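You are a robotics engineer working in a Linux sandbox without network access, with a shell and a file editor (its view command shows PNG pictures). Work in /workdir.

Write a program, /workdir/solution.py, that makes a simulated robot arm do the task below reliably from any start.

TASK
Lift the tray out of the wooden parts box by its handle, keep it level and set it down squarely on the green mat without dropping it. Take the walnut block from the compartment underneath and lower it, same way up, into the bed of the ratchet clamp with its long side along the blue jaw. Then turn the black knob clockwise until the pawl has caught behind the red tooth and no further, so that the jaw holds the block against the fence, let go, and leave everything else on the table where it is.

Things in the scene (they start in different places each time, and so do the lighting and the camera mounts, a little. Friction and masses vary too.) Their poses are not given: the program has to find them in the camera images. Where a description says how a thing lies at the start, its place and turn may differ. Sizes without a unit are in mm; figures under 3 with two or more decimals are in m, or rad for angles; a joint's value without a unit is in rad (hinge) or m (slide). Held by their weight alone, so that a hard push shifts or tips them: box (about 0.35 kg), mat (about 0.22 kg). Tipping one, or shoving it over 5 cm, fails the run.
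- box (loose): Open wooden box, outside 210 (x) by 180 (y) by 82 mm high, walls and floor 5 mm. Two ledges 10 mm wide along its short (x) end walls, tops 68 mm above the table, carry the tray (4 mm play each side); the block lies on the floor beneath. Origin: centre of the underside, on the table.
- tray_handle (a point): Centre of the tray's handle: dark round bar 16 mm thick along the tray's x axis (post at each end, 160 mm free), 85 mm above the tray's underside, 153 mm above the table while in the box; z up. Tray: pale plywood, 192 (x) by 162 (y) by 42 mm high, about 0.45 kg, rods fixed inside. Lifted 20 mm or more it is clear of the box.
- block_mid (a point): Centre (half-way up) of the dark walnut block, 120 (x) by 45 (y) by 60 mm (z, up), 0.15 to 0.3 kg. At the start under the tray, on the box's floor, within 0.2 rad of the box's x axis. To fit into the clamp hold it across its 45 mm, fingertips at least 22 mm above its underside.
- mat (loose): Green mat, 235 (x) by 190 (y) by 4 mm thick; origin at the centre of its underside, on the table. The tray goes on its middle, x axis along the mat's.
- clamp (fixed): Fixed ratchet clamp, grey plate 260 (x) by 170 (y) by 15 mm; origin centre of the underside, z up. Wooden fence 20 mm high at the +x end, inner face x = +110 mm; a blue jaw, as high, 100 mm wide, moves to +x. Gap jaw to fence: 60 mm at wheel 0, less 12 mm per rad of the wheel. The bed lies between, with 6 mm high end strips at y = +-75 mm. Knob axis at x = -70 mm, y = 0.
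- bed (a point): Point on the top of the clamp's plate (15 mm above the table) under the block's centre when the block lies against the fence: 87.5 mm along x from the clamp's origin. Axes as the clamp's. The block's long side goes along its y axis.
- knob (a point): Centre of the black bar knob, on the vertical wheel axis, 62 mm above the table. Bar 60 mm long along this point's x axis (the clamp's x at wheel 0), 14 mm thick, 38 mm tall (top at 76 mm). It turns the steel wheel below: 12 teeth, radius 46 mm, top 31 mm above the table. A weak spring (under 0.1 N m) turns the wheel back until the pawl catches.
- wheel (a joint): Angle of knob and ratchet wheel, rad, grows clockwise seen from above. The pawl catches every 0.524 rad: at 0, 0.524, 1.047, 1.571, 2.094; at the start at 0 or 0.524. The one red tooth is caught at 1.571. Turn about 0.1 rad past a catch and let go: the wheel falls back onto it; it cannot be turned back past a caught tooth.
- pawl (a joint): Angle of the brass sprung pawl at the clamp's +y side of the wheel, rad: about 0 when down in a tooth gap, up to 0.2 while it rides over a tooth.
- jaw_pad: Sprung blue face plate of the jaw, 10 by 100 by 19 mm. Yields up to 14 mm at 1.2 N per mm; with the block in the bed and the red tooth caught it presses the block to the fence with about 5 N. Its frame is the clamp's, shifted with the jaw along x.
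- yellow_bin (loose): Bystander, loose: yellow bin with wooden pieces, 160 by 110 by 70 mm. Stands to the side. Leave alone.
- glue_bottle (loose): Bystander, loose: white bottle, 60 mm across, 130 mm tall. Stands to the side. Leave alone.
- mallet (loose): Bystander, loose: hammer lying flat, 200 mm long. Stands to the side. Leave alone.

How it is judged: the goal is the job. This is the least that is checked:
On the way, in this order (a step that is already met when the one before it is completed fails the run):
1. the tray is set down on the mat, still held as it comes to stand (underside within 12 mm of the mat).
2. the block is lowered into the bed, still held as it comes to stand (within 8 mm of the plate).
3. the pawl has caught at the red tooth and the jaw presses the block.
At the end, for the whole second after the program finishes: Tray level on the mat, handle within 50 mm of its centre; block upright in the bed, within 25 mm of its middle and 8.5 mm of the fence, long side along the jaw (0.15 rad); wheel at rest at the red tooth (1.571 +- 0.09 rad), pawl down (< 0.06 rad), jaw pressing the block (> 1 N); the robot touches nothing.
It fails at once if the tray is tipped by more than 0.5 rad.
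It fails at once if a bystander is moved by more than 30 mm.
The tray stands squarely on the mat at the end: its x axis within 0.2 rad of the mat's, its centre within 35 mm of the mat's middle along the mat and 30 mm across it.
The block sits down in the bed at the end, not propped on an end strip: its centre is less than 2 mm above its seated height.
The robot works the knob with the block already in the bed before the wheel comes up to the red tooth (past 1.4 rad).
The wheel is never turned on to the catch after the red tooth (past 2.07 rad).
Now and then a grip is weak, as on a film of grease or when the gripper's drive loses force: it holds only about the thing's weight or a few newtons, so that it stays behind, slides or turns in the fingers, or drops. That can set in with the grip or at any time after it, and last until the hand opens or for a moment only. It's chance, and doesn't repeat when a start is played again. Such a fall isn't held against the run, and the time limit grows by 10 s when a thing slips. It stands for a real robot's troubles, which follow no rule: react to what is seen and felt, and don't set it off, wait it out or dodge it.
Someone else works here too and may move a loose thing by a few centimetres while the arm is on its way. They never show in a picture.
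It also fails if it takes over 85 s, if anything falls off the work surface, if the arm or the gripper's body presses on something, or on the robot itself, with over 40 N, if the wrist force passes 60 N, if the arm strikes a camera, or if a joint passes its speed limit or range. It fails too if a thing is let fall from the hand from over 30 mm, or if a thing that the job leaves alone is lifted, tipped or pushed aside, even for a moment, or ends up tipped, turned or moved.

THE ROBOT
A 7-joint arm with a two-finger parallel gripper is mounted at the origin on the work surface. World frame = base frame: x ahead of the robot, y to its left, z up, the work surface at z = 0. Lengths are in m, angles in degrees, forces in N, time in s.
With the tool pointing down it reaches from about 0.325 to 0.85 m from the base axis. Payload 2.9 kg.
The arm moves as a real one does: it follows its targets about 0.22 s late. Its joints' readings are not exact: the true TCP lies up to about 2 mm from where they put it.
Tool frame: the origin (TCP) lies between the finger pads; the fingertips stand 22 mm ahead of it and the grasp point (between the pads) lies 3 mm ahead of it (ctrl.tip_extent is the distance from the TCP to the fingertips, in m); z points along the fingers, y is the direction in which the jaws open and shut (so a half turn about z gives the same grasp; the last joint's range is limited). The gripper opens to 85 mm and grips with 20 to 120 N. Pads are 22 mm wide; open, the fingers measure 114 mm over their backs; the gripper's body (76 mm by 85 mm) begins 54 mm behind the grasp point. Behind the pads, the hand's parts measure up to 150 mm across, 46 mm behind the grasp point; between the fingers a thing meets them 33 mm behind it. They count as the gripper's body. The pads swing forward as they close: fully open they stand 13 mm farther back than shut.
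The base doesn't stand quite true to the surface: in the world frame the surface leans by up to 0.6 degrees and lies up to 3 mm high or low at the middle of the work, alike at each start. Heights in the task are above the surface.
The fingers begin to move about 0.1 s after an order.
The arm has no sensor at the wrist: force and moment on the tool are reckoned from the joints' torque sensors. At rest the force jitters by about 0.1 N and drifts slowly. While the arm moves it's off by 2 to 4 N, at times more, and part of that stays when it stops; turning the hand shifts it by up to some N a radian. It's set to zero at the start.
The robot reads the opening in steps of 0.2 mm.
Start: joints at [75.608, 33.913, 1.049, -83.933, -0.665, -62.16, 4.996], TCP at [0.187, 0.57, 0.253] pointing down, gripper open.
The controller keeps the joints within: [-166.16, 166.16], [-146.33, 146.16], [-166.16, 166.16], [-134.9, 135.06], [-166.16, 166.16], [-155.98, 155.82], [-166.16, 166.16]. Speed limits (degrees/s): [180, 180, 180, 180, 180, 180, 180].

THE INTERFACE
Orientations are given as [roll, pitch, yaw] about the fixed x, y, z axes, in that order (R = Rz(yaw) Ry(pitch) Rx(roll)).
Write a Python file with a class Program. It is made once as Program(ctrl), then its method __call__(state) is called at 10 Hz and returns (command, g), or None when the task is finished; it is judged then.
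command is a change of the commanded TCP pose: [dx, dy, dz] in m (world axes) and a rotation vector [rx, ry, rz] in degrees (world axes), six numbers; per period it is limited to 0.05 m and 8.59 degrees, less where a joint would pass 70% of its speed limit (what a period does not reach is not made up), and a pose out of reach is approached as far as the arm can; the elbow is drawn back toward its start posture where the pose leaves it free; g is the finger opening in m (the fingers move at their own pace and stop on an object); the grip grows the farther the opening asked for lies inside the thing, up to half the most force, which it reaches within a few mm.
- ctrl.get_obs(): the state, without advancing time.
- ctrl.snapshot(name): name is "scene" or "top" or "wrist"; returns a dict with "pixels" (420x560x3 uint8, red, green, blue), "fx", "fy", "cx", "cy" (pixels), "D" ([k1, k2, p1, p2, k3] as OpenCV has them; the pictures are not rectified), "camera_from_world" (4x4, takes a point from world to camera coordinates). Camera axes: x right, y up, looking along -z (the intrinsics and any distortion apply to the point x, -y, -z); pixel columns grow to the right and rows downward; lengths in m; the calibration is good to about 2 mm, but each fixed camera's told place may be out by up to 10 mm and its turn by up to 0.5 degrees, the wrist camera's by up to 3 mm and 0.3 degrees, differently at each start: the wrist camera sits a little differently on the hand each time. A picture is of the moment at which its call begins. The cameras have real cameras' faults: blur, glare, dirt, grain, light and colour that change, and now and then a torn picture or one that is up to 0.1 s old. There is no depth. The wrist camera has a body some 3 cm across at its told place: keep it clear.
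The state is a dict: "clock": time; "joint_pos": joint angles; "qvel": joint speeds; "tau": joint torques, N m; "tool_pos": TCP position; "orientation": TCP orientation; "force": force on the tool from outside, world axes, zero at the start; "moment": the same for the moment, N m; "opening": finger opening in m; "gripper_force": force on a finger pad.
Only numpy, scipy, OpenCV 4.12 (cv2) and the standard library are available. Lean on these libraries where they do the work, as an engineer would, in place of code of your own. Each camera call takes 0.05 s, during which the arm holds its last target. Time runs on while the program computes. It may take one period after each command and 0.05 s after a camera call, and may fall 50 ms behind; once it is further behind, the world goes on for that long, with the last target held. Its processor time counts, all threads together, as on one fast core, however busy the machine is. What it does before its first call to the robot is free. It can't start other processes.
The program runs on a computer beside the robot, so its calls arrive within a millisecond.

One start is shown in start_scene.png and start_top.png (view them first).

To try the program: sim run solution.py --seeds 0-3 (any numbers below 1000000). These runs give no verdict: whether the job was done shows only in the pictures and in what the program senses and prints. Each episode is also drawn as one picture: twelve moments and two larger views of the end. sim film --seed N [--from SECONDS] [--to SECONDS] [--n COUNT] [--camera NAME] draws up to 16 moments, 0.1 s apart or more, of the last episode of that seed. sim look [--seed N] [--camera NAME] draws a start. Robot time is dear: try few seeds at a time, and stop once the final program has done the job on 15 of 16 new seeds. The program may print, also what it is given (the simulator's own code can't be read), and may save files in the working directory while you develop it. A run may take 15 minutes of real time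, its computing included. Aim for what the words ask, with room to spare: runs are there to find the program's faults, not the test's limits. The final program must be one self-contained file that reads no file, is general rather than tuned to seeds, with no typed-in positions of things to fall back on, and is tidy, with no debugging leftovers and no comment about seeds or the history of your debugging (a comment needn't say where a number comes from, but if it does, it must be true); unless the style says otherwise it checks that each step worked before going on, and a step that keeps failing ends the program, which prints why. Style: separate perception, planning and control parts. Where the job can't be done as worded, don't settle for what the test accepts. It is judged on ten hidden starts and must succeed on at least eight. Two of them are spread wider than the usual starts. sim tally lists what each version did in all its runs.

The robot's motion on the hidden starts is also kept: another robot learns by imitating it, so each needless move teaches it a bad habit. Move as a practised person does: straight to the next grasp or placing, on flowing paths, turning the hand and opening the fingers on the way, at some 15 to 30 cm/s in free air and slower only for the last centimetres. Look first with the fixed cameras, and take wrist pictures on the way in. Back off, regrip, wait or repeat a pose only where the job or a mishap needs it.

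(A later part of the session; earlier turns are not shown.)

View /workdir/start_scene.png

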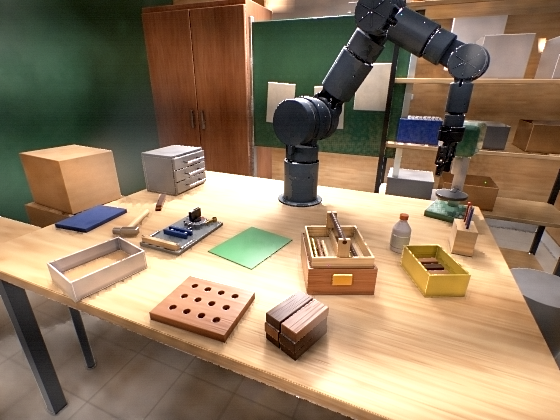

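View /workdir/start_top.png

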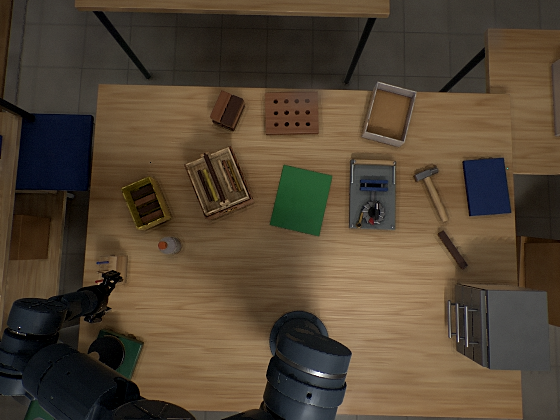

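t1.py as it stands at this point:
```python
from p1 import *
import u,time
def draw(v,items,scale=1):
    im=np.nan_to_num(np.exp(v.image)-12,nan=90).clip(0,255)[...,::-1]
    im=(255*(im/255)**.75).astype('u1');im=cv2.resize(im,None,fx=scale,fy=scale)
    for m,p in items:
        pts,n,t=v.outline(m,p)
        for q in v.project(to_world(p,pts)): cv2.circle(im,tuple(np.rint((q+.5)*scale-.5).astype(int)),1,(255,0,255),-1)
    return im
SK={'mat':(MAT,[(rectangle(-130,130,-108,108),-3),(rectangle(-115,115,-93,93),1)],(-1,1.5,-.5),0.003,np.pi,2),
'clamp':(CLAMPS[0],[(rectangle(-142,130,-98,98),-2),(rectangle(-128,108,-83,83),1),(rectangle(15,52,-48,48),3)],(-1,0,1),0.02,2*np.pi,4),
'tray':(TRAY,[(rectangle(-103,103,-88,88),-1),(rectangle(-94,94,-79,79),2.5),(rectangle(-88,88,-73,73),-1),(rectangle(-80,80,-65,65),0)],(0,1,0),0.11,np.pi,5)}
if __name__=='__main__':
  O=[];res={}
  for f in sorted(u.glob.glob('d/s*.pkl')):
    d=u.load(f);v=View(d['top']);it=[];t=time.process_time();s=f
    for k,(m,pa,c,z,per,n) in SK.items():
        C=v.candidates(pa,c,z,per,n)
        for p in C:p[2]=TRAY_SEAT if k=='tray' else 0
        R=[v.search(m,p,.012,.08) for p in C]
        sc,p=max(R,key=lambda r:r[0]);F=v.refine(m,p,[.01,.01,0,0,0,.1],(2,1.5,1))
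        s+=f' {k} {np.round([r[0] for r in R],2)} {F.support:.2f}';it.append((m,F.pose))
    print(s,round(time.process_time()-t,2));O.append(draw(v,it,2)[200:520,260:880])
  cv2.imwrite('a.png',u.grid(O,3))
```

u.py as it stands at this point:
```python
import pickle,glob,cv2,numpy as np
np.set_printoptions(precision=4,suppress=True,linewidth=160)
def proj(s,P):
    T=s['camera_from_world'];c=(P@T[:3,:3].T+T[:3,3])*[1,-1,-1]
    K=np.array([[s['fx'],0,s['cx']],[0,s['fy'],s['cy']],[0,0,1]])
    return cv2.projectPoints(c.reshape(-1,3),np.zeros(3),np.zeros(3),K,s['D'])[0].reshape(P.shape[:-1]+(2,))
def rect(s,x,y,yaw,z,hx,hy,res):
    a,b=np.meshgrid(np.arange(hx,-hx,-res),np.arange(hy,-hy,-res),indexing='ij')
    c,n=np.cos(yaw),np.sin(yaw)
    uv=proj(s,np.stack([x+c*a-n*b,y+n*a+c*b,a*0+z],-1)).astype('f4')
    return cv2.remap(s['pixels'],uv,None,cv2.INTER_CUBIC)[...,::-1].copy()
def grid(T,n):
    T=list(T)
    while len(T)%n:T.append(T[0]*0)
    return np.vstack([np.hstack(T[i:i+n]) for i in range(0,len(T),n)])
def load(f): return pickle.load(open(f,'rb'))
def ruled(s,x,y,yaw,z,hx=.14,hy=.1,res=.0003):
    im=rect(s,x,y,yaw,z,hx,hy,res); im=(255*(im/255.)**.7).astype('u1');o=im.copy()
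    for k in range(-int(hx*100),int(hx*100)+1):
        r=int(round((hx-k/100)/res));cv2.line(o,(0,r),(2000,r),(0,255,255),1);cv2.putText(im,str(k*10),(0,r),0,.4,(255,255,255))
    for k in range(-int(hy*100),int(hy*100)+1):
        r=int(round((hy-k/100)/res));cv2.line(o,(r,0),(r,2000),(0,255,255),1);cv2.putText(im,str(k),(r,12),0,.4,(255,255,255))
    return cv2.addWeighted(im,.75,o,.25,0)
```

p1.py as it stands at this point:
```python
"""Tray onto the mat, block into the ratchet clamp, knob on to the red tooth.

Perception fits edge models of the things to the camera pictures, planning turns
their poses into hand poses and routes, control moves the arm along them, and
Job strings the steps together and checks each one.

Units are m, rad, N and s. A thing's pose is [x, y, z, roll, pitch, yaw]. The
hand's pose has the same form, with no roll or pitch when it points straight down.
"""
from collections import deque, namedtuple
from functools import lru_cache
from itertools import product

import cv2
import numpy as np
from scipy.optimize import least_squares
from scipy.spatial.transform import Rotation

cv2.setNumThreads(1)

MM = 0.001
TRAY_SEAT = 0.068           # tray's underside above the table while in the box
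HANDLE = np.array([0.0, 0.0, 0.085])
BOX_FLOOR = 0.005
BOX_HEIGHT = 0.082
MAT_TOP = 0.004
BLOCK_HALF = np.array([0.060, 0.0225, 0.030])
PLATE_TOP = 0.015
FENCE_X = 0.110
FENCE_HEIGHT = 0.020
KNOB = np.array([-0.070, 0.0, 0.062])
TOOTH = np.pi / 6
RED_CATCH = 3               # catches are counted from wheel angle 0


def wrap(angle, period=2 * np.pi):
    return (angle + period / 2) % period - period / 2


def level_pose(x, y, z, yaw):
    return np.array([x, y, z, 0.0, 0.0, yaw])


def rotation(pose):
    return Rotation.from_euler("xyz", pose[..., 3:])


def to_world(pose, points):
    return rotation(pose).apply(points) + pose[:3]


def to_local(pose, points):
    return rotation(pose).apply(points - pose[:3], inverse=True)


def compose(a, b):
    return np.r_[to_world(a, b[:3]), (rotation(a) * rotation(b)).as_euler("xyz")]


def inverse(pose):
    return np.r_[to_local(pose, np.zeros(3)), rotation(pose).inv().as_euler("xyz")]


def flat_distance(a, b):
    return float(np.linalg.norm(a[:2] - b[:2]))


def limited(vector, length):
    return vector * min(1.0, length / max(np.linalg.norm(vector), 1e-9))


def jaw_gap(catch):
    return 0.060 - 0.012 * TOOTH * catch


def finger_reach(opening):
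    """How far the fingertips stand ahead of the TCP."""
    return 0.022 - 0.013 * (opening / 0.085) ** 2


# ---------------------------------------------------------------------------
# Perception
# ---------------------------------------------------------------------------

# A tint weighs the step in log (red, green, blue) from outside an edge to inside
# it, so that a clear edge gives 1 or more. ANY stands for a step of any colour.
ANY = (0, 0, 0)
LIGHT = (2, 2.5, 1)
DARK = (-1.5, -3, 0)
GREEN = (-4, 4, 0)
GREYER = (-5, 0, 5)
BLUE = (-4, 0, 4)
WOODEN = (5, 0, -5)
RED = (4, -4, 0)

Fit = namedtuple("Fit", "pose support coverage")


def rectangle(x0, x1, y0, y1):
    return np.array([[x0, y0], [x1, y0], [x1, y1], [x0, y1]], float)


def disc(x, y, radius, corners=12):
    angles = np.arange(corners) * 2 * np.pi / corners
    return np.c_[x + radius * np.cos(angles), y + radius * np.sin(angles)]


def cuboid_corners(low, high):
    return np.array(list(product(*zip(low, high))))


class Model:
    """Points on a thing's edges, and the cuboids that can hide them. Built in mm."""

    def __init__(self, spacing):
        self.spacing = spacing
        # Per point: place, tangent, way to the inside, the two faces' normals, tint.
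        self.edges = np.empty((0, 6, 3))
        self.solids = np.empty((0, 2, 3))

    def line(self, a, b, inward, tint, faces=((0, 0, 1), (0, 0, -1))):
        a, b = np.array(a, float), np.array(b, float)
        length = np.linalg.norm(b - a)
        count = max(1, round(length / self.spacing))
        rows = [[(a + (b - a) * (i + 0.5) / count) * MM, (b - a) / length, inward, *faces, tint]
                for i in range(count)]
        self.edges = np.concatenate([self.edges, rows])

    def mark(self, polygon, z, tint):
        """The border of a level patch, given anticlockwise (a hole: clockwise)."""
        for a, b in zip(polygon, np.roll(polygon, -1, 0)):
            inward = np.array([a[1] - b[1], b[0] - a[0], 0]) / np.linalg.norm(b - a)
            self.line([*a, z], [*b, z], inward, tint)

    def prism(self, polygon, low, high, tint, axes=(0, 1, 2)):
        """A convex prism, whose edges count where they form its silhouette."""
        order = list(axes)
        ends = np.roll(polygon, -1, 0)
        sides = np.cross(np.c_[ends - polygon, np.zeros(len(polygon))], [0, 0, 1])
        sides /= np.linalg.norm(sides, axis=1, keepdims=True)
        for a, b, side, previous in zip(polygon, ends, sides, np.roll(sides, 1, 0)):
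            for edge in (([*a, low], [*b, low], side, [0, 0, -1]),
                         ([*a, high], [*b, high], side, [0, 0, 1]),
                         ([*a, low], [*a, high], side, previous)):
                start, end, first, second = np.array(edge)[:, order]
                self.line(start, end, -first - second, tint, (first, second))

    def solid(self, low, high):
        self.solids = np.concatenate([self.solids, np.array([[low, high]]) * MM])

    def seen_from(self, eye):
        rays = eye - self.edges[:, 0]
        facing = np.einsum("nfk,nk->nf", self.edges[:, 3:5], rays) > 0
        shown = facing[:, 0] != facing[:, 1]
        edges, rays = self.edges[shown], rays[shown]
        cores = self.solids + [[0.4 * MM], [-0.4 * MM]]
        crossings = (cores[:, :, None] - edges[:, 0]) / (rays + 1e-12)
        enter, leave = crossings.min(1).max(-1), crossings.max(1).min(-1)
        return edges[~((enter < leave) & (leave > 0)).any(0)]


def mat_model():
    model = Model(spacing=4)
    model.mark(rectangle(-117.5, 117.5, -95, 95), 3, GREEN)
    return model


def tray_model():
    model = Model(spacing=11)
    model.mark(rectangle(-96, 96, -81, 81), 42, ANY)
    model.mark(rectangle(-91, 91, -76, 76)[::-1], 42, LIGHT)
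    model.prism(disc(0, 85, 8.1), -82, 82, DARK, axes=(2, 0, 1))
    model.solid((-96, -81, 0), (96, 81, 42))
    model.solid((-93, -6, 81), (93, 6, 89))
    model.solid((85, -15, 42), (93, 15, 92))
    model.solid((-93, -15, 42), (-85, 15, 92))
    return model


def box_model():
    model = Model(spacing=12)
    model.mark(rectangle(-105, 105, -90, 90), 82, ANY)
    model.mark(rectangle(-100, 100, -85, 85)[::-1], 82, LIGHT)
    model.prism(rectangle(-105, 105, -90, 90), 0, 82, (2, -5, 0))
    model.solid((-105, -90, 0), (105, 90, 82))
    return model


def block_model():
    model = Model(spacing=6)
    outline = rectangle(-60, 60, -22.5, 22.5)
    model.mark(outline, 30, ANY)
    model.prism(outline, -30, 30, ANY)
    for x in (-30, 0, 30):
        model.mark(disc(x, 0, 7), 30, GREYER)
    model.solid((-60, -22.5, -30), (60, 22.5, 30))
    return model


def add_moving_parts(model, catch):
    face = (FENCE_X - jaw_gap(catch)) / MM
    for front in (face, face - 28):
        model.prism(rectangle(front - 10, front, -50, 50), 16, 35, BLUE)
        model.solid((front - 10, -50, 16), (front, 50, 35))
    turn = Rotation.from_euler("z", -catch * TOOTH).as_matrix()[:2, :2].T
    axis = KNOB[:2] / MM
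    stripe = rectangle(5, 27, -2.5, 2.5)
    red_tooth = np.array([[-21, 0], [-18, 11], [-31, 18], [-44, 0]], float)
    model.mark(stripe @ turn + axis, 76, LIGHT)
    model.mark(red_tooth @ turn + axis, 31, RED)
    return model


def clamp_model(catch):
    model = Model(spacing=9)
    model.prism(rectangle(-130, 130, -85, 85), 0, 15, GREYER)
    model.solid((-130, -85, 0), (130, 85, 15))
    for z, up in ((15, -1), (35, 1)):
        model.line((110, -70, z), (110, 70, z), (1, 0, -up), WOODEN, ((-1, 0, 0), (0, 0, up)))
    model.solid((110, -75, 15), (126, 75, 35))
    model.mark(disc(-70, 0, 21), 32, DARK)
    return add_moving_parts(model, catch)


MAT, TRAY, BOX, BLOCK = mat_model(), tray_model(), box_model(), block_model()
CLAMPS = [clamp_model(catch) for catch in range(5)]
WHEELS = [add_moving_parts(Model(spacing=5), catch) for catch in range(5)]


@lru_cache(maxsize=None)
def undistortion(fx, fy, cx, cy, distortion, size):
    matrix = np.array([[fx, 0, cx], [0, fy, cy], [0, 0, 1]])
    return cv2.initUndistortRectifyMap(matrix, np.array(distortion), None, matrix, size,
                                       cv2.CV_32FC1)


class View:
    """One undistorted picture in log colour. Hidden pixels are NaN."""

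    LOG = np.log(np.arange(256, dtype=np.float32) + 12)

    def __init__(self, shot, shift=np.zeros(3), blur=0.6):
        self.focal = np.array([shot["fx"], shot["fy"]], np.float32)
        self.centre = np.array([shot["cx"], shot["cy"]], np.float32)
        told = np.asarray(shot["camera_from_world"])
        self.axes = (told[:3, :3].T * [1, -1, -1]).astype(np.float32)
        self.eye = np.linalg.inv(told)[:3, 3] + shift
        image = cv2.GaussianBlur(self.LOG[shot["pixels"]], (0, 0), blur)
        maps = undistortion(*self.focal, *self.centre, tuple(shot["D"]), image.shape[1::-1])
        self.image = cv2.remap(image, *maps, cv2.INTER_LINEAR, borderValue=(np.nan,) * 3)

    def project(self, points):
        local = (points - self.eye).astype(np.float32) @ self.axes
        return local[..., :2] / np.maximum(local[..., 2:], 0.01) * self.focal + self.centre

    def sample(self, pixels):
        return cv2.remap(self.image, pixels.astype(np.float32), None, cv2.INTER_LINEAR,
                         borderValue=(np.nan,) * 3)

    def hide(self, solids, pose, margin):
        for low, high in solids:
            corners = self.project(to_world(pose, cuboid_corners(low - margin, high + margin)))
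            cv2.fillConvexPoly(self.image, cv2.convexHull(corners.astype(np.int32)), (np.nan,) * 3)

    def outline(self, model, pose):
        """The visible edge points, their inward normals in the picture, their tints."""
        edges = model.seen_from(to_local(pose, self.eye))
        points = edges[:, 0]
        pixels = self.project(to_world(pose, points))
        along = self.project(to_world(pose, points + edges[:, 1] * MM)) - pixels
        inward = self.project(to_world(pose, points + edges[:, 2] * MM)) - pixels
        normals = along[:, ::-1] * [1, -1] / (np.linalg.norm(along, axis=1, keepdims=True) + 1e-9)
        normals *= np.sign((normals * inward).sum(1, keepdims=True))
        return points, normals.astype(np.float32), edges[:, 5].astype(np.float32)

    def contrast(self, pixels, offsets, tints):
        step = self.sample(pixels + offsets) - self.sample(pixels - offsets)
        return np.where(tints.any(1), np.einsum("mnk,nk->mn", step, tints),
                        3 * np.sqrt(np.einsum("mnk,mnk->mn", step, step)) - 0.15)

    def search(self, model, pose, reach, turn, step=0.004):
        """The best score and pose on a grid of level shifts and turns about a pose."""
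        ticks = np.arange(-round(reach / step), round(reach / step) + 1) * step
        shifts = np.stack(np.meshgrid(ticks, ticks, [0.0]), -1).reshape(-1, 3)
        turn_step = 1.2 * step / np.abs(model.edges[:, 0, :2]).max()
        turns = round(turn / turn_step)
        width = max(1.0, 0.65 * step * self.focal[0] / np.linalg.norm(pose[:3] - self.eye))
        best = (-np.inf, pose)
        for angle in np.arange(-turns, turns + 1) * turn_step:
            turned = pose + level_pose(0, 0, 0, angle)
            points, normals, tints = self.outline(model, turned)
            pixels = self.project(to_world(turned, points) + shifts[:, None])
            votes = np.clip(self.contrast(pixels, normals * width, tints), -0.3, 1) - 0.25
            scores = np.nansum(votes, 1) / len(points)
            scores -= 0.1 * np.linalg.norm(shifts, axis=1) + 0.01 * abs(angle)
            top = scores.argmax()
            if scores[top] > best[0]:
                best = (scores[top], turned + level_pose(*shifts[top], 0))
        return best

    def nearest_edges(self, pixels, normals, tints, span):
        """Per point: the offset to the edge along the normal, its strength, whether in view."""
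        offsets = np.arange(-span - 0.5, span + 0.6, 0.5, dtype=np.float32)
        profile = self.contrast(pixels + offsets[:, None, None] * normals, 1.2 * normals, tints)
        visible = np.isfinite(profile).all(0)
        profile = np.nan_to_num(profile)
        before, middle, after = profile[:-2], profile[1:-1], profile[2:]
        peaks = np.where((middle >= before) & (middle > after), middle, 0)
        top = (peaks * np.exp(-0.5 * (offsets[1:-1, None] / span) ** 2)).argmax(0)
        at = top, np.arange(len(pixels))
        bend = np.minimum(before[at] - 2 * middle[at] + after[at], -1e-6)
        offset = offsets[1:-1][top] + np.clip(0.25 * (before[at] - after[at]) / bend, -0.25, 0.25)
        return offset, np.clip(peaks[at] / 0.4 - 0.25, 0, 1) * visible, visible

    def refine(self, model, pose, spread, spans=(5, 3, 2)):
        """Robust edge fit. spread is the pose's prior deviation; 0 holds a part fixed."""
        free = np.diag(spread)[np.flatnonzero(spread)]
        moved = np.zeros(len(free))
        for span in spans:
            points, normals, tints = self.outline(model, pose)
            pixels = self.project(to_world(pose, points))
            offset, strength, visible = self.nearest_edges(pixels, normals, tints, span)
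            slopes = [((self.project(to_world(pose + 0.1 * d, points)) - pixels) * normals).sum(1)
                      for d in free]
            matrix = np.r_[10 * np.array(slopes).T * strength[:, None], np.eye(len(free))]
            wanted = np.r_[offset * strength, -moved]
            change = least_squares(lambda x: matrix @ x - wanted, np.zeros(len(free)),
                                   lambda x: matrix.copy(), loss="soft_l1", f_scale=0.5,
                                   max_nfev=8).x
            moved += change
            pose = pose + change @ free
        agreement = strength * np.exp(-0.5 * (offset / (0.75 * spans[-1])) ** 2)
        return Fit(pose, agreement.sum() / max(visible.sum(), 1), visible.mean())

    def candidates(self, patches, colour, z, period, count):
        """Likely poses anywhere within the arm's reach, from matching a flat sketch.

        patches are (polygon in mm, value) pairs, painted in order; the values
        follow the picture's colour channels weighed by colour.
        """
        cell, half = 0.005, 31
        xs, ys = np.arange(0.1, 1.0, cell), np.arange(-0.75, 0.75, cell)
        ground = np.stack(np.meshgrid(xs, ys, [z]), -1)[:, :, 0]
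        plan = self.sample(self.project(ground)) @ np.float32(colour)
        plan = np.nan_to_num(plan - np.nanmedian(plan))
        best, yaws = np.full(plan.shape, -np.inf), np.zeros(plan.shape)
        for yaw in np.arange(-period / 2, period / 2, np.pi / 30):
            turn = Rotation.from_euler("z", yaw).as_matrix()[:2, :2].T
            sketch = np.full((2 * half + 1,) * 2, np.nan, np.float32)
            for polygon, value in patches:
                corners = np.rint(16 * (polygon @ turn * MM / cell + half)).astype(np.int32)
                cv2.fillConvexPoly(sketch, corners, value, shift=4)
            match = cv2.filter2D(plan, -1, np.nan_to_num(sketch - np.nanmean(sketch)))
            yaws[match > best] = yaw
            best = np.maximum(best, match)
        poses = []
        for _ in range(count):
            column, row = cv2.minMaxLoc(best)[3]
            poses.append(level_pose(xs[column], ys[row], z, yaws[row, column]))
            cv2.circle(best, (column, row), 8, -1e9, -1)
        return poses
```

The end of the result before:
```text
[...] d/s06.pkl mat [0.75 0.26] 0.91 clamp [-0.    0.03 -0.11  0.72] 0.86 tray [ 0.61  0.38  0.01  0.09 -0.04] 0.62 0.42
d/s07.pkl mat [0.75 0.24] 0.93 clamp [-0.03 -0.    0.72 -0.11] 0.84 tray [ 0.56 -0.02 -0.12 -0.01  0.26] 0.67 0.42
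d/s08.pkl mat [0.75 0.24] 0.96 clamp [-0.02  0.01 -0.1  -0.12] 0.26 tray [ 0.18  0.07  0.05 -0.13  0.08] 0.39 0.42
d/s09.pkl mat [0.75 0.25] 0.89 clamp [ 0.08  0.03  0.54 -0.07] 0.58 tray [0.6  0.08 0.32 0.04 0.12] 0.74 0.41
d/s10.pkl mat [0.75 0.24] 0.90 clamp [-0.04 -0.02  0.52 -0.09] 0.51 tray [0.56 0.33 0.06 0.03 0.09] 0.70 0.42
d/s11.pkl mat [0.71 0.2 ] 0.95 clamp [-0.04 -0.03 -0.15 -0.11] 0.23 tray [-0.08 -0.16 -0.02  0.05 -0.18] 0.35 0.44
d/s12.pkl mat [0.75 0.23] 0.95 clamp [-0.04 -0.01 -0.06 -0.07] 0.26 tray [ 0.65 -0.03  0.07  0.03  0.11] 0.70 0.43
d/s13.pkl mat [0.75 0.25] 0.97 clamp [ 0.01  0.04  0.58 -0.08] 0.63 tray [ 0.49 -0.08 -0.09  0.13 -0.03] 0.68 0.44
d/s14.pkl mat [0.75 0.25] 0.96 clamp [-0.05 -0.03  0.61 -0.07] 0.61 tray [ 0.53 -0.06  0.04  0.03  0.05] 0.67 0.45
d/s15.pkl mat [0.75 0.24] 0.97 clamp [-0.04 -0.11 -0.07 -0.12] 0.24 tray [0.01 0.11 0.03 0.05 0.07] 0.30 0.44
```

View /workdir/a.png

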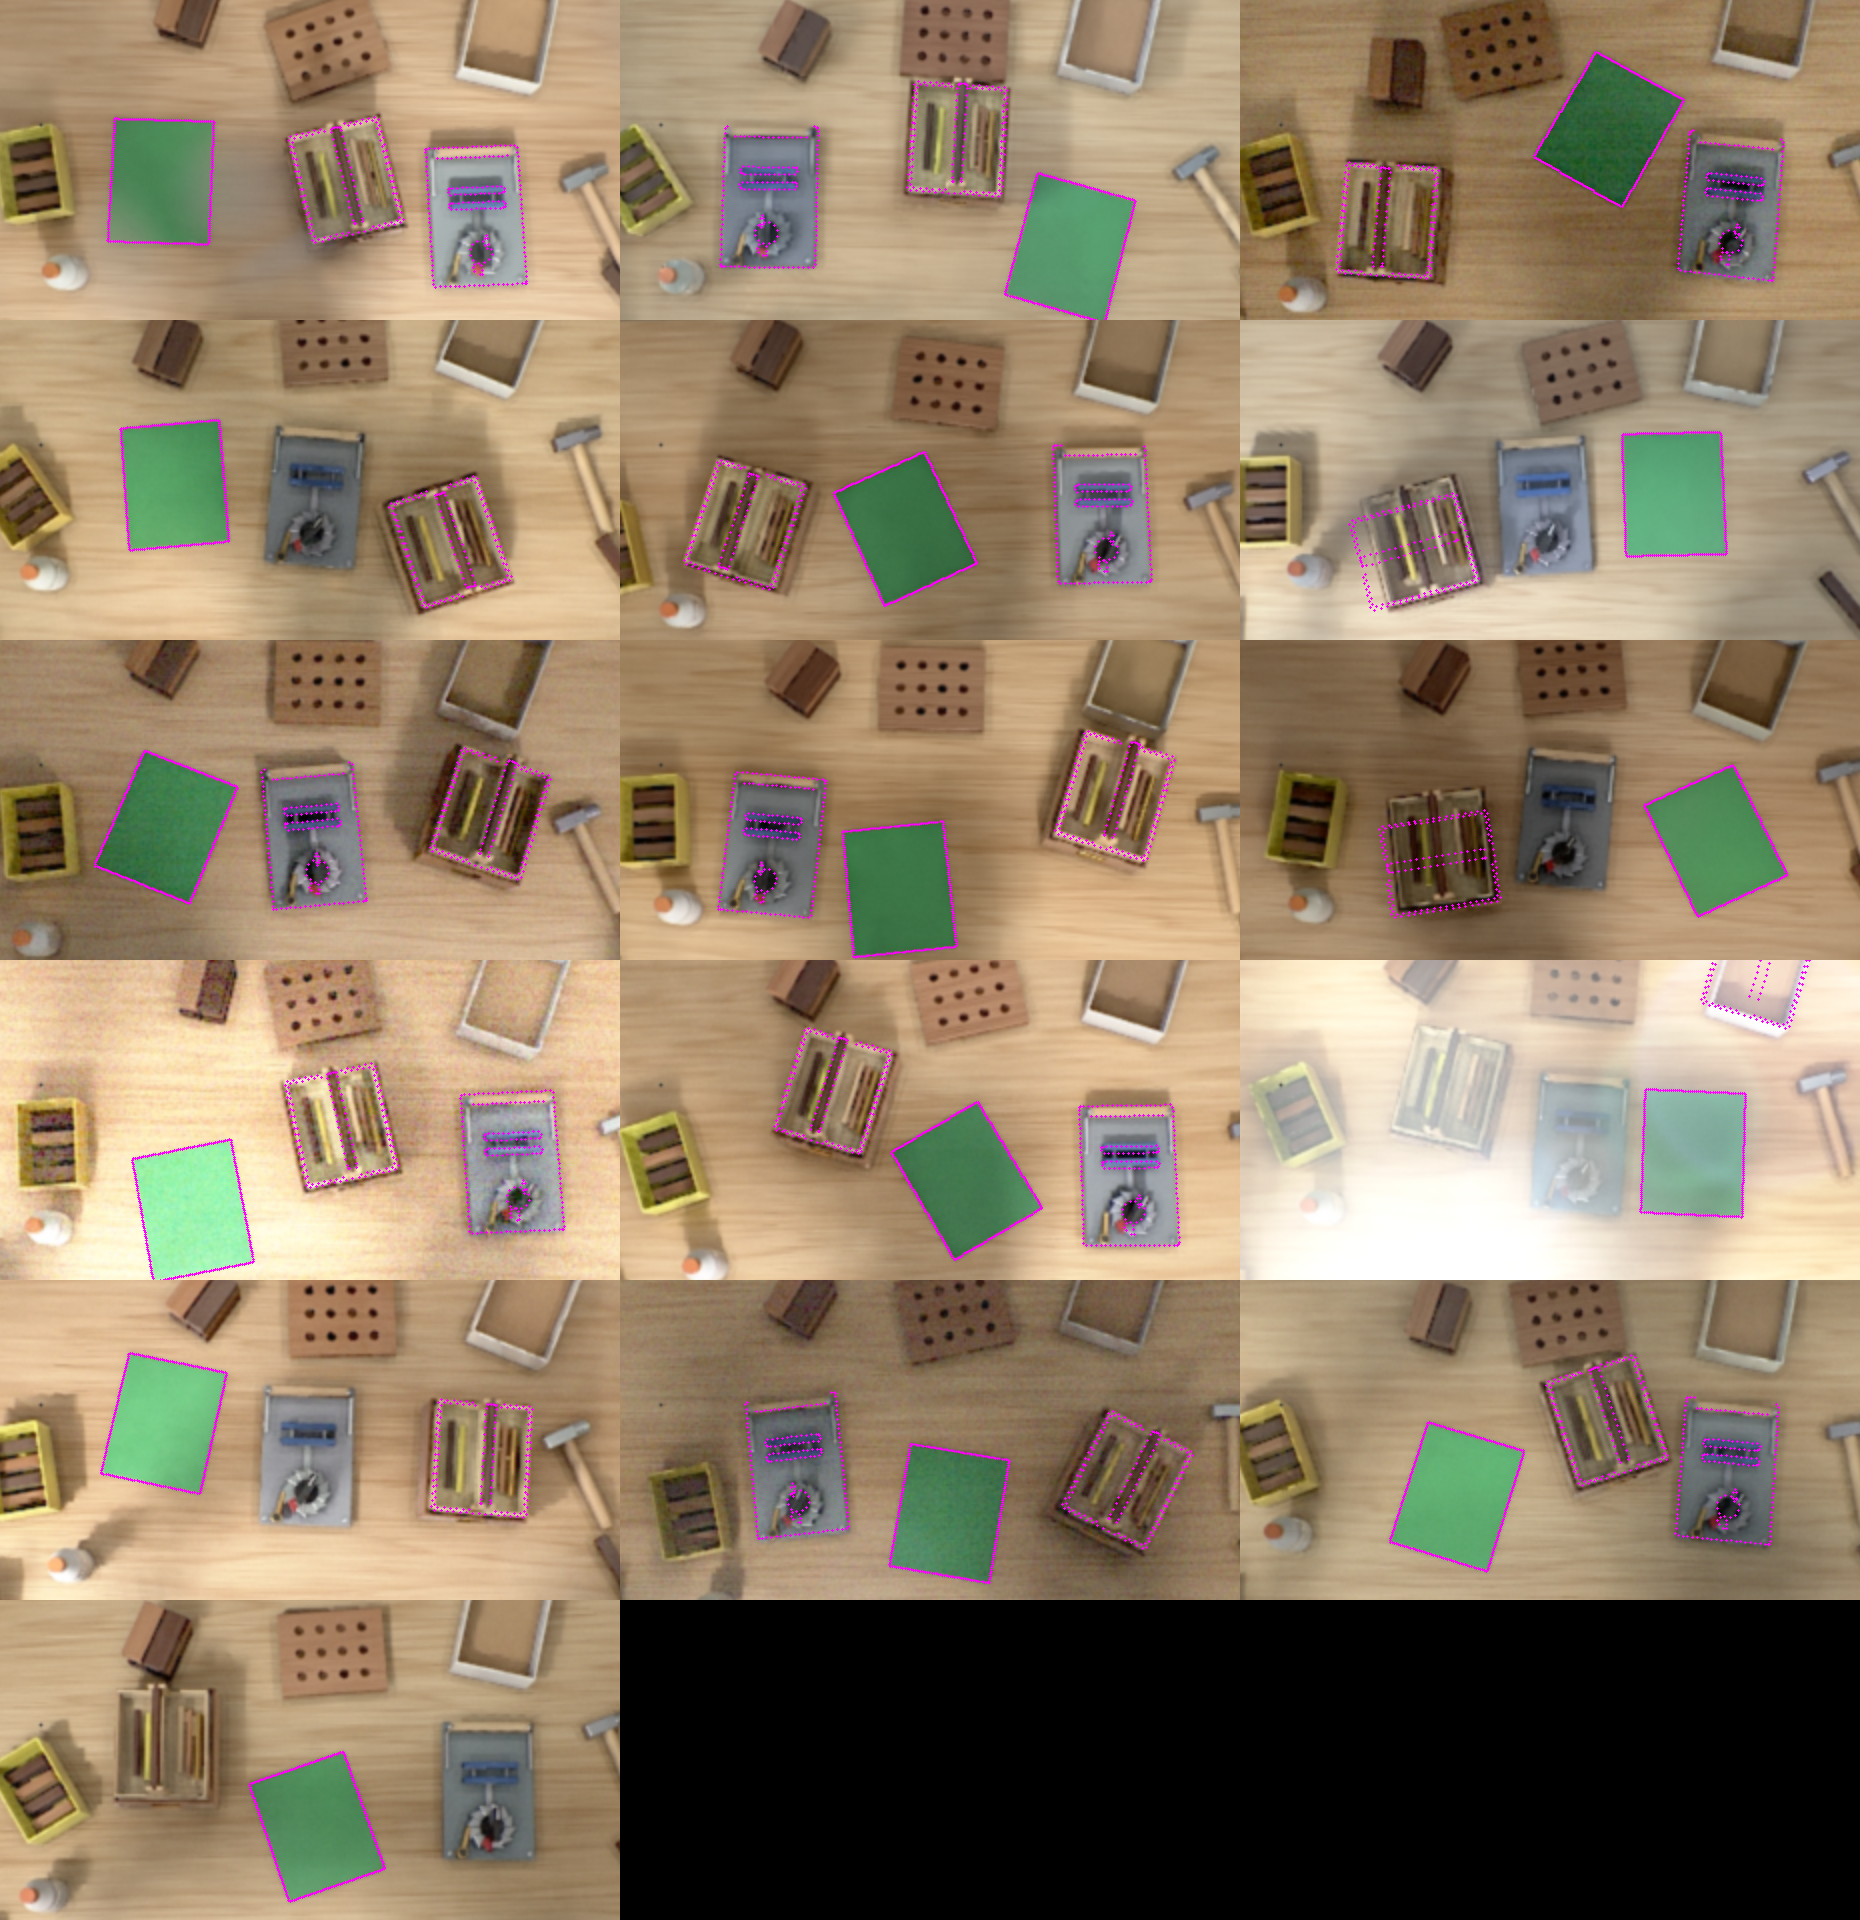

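```bash
cd /workdir; python3 - <<'E'
s=open('p1.py').read()
s=s[:s.index('    def candidates')]+'''    def candidates(self, model, colour, z, count):
        """Likely poses anywhere in the arm's reach, from edge directions in a plan view."""
        cell, half = 0.005, 32
        edges = model.seen_from(np.array([0.0, 0.0, 1.5]))
        xs, ys = np.arange(0.1, 0.95, cell), np.arange(-0.7, 0.7, cell)
        ground = np.stack(np.meshgrid(xs, ys, [z + np.median(edges[:, 0, 2])]), -1)[:, :, 0]
        plan = self.sample(self.project(ground)) @ np.float32(colour)
        slope = np.nan_to_num(cv2.Sobel(plan, -1, 1, 0) + 1j * cv2.Sobel(plan, -1, 0, 1))
        energy = np.abs(slope) ** 2
        field = slope ** 2 / (energy + 0.5 * cv2.blur(energy, (15, 15)) + 0.05)
        best, yaws = np.full(plan.shape, -1e9), np.zeros(plan.shape)
        for yaw in np.arange(-np.pi / 2, np.pi / 2, np.pi / 36):
            turned = (edges[..., 0] + 1j * edges[..., 1]) * np.exp(1j * yaw)
            cells = np.round(turned[:, 0] / cell) + half * (1 + 1j)
            sketch = np.zeros((2 * half + 1,) * 2, np.complex64)
            sketch[cells.imag.astype(int), cells.real.astype(int)] = -turned[:, 1] ** 2
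            match = sum(cv2.filter2D(part(field).copy(), -1, part(sketch).copy())
                        for part in (np.real, np.imag))
            yaws[match > best] = yaw
            best = np.maximum(best, match)
        radius = np.linalg.norm(ground[..., :2], axis=-1)
        best[(radius < REACH[0]) | (radius > REACH[1])] = -1e9
        poses = []
        for _ in range(count):
            column, row = cv2.minMaxLoc(best)[3]
            poses.append(level_pose(xs[column], ys[row], z, yaws[row, column]))
            cv2.circle(best, (column, row), 5, -1e9, -1)
        return poses


'''
s=s.replace("MM = 0.001\n","MM = 0.001\nREACH = (0.325, 0.85)\n")
s=s.replace('''    def contrast(self, pixels, offsets, tints):
        step = self.sample(pixels + offsets) - self.sample(pixels - offsets)
''','''    def gain(self, model, pose):
        """A factor that restores the contrast around a thing under glare or dirt."""
        corners = cuboid_corners(model.edges[:, 0].min(0), model.edges[:, 0].max(0))
        pixels = self.project(to_world(pose, corners))
        grid = np.stack(np.meshgrid(*np.linspace(pixels.min(0), pixels.max(0), 24).T), -1)
        colours = self.sample(grid).reshape(-1, 3)
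        colours = colours[np.isfinite(colours[:, 0])]
        if len(colours) < 20:
            return 1.0
        return float(np.clip(0.35 / (colours.std(0).mean() + 1e-6), 1, 4))

    def contrast(self, pixels, offsets, tints, gain):
        step = gain * (self.sample(pixels + offsets) - self.sample(pixels - offsets))
''')
s=s.replace("        best = (-np.inf, pose)\n","        gain = self.gain(model, pose)\n        best = (-np.inf, pose)\n").replace("normals * width, tints)","normals * width, tints, gain)")
s=s.replace("normals, tints, span)","normals, tints, gain, span)").replace("        profile = self.contrast(pixels + offsets[:, None, None] * normals, 1.2 * normals, tints)","        across = pixels + offsets[:, None, None] * normals\n        profile = self.contrast(across, 1.2 * normals, tints, gain)").replace("        moved = np.zeros(len(free))\n","        moved = np.zeros(len(free))\n        gain = self.gain(model, pose)\n")
open('p1.py','w').write(s)
s=open('t1.py').read()
s=s[:s.index('SK=')]+'''SK={'mat':(MAT,GREEN,0,[0],2),'clamp':(CLAMPS[0],BLUE,0,[0,np.pi],4),'tray':(TRAY,(0,4,0),TRAY_SEAT,[0],6)}
if __name__=='__main__':
 for cam in('top','scene'):
  O=[]
  for f in sorted(u.glob.glob('d/s*.pkl')):
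    d=u.load(f);v=View(d[cam]);it=[];t=time.process_time();s=f
    for k,(m,c,z,fl,n) in SK.items():
        C=v.candidates(m,np.array(c)/4,z,n)
        R=[v.search(m,p+level_pose(0,0,0,a),.012,.06) for p in C for a in fl]
        sc,p=max(R,key=lambda r:r[0]);F=v.refine(m,p,[.01,.01,0,0,0,.1],(2,1.5,1))
        s+=f' {k} {np.round([r[0]*100 for r in R]).astype(int)} {F.support:.2f} {(F.pose[[0,1,5]]*1000).astype(int)}';it.append((m,F.pose))
    print(s,round(time.process_time()-t,2))
'''
open('t1.py','w').write(s)
E
OMP_NUM_THREADS=1 python3 t1.py; python3 -c "
from u import *
log,pics=load('d/ex2.pkl')
cv2.imwrite('a.png',grid([ruled(pics[-1][2],.533,-.228,-.1,.065)]+[ruled(load('d/s%02d.pkl'%i)['top'],0,0,np.pi/2,.01,hx=.14,hy=.14,res=.0003)[:,134:801] for i in (0,12)],3))"
```

View /workdir/a.png

```text
d/s00.pkl mat [75 22] 0.98 [552 331 -21] clamp [ 73  24  29  23  22  18 -10 -10] 0.85 [ 490 -260   47] tray [55  5 33 33 10  4] 0.78 [541 -10 236] 0.52
d/s01.pkl mat [75  6] 0.81 [ 432 -216 -260] clamp [73 19 27 22 22 20 10 30] 0.86 [516 340  10] tray [48 38 -6 32 29 30] 0.67 [609   1 -51] 0.51
d/s02.pkl mat [75 20] 0.94 [ 646  -31 -530] clamp [59 22 29 28 40 11 13 27] 0.59 [ 501 -253 -106] tray [60 14 35 24 36 15] 0.71 [463 357 -66] 0.52
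d/s03.pkl mat [75 42] 0.96 [557 300 101] clamp [48 18 45 11 26 20 11 31] 0.62 [543  32 -67] tray [59 33 24  7 -1 26] 0.69 [ 448 -203  326] 0.51
d/s04.pkl mat [75 20] 0.85 [515  87 401] clamp [64 25 34 10 29 23  7 11] 0.56 [ 530 -282  -13] tray [30 54 32 -4 29 20] 0.70 [ 521  362 -312] 0.52
d/s05.pkl mat [75  6] 0.87 [ 557 -197   12] clamp [64 17 40 17 27 21 -4 -4] 0.67 [540  49  48] tray [54 41 30 27 21 32] 0.66 [461 267 264] 0.53
d/s06.pkl mat [75 41] 0.91 [ 552  306 -355] clamp [72 18 26 23 -4  1 14 33] 0.86 [540  32 110] tray [60  5 15 17 27 43] 0.62 [ 569 -270 -300] 0.52
d/s07.pkl mat [75 17] 0.93 [429 124 132] clamp [73 24 23 23 30 23  7 -2] 0.84 [504 363 -60] tray [58  7 13 29  6 32] 0.67 [ 592 -249 -275] 0.51
d/s08.pkl mat [75 19] 0.96 [ 523 -267  448] clamp [62 22 50  8 12 30  1  9] 0.63 [564  17 -79] tray [62 32  6 25 19 -3] 0.73 [484 242 147] 0.51
d/s09.pkl mat [75 31] 0.89 [439 285 210] clamp [56 22 52  9  8 12 13 16] 0.59 [ 538 -309   60] tray [63 38 30 43 12 22] 0.74 [584  13 223] 0.52
d/s10.pkl mat [75 13] 0.90 [476  13 499] clamp [51 21 25 23 14 22 24 15] 0.51 [ 474 -287  -22] tray [57 32  4 22 28 19] 0.71 [ 632  244 -317] 0.52
d/s11.pkl mat [75  9] 0.95 [ 497 -202  -48] clamp [ 48  17  21  22  24  16  12 -12] 0.69 [522  11 -77] tray [40  5 55 35 39  0] 0.70 [ 605  248 -237] 0.52
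d/s12.pkl mat [75 15] 0.95 [ 608  343 -195] clamp [56 19 19 25 42  9 21 23] 0.63 [553  73 -21] tray [63 34 31  2 29 31] 0.70 [ 530 -226  -69] 0.52
d/s13.pkl mat [75 32] 0.97 [ 449   31 -186] clamp [62 21 26 20 31 25  9  9] 0.62 [544 318  93] tray [55 33 35 37  0  1] 0.68 [ 494 -277 -494] 0.51
d/s14.pkl mat [75 39] 0.96 [ 498  249 -284] clamp [63 19 30 15 26 22  9 26] 0.61 [ 550 -253  -82] tray [50  4 37 30 23 32] 0.66 [622 -21 315] 0.52
d/s15.pkl mat [75 24] 0.97 [478  40 308] clamp [73 20 31 20  1  4  9 27] 0.82 [ 536 -283  -30] tray [58  5 38 30 -3 21] 0.68 [622 311 -30] 0.53
d/s00.pkl mat [66 -9] 0.81 [538 328 -13] clamp [ -7  10 -20 -19   2   8  12   9] 0.28 [ 461 -280  143] tray [48 18 22 24 19 11] 0.51 [526 -14 227] 0.53
d/s01.pkl mat [ 25 -19] 0.46 [ 461 -212 -229] clamp [44 25 35 19 18 22 -1 19] 0.45 [527 328  37] tray [30 43 10 24  5 17] 0.58 [640  -2 -52] 0.54
d/s02.pkl mat [72 -8] 0.69 [ 643  -21 -518] clamp [ 11  10 -11 -10  13  15  30  14] 0.44 [ 510 -258  -82] tray [39 42 33 15 10 11] 0.51 [456 359 -44] 0.53
d/s03.pkl mat [-31 -11] 0.40 [  813   -15 -1487] clamp [19 20 36 16 15 22 -2  2] 0.41 [557  32 -59] tray [10 28 43 27 18 32] 0.45 [ 451 -163  543] 0.53
d/s04.pkl mat [75 70] 0.92 [506  80 409] clamp [33 15 13 20  6  8 15 18] 0.40 [ 535 -311   18] tray [36 59 19 17 45 20] 0.63 [ 500  363 -301] 0.53
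d/s05.pkl mat [72 69] 0.86 [ 563 -209   21] clamp [22 25 22 23 44 22  0  5] 0.54 [552  38  70] tray [56 51 37 25 11 18] 0.55 [456 261 299] 0.53
d/s06.pkl mat [73 -6] 0.85 [ 556  304 -345] clamp [ 21  16  22  11 -11  -4  -8 -14] 0.44 [ 592  296 -352] tray [44 36  6  6 19 11] 0.51 [ 583 -271 -308] 0.52
d/s07.pkl mat [74 68] 0.87 [421 133 129] clamp [17 11 38 23 14 14 12 20] 0.52 [506 370 -72] tray [58  3 25 27 17 23] 0.57 [ 591 -243 -280] 0.52
d/s08.pkl mat [ 73 -12] 0.66 [ 540 -259  438] clamp [21  2  9  8 -1 13 -6 11] 0.40 [585  14 -60] tray [50 20 27 41 13 -3] 0.51 [505 259 158] 0.52
d/s09.pkl mat [55 -5] 0.60 [427 284 230] clamp [17 18 35 17 29 17 14 19] 0.41 [ 522 -319   82] tray [41 21  8 14 18  8] 0.51 [582  15 219] 0.52
d/s10.pkl mat [ 53 -22] 0.58 [487  22 502] clamp [-20 -20   7  11  25   9  11  14] 0.46 [ 501 -295  -12] tray [58 30 24 20  9  6] 0.63 [ 640  249 -316] 0.51
d/s11.pkl mat [71  3] 0.75 [ 511 -213  -33] clamp [ 10  15  38  14  17  20 -14 -13] 0.35 [541   0 -95] tray [51 55 15 16 37 16] 0.66 [ 618  240 -225] 0.51
d/s12.pkl mat [61 51] 0.52 [ 622  333 -188] clamp [30 11  8 10 31 12 10 13] 0.42 [574  66 -18] tray [25  3  9 16  8 24] 0.49 [ 546 -226 -112] 0.53
d/s13.pkl mat [ 72 -18] 0.78 [ 437   25 -195] clamp [42 17 45 30 16 22 21 21] 0.46 [513 310 113] tray [51 50 39 10 17 10] 0.50 [ 624  115 -193] 0.51
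d/s14.pkl mat [74 71] 0.77 [ 503  244 -273] clamp [ 22  24 -14 -12  23  12  -7 -17] 0.35 [ 501  251 2868] tray [41 11 41 34 14 28] 0.46 [ 666  288 -273] 0.52
d/s15.pkl mat [74 71] 0.52 [489  48 345] clamp [29 18 13  9 17 22 33 21] 0.42 [ 539 -278  -15] tray [39 30 23  5  9 27] 0.41 [633 321 -50] 0.52
```

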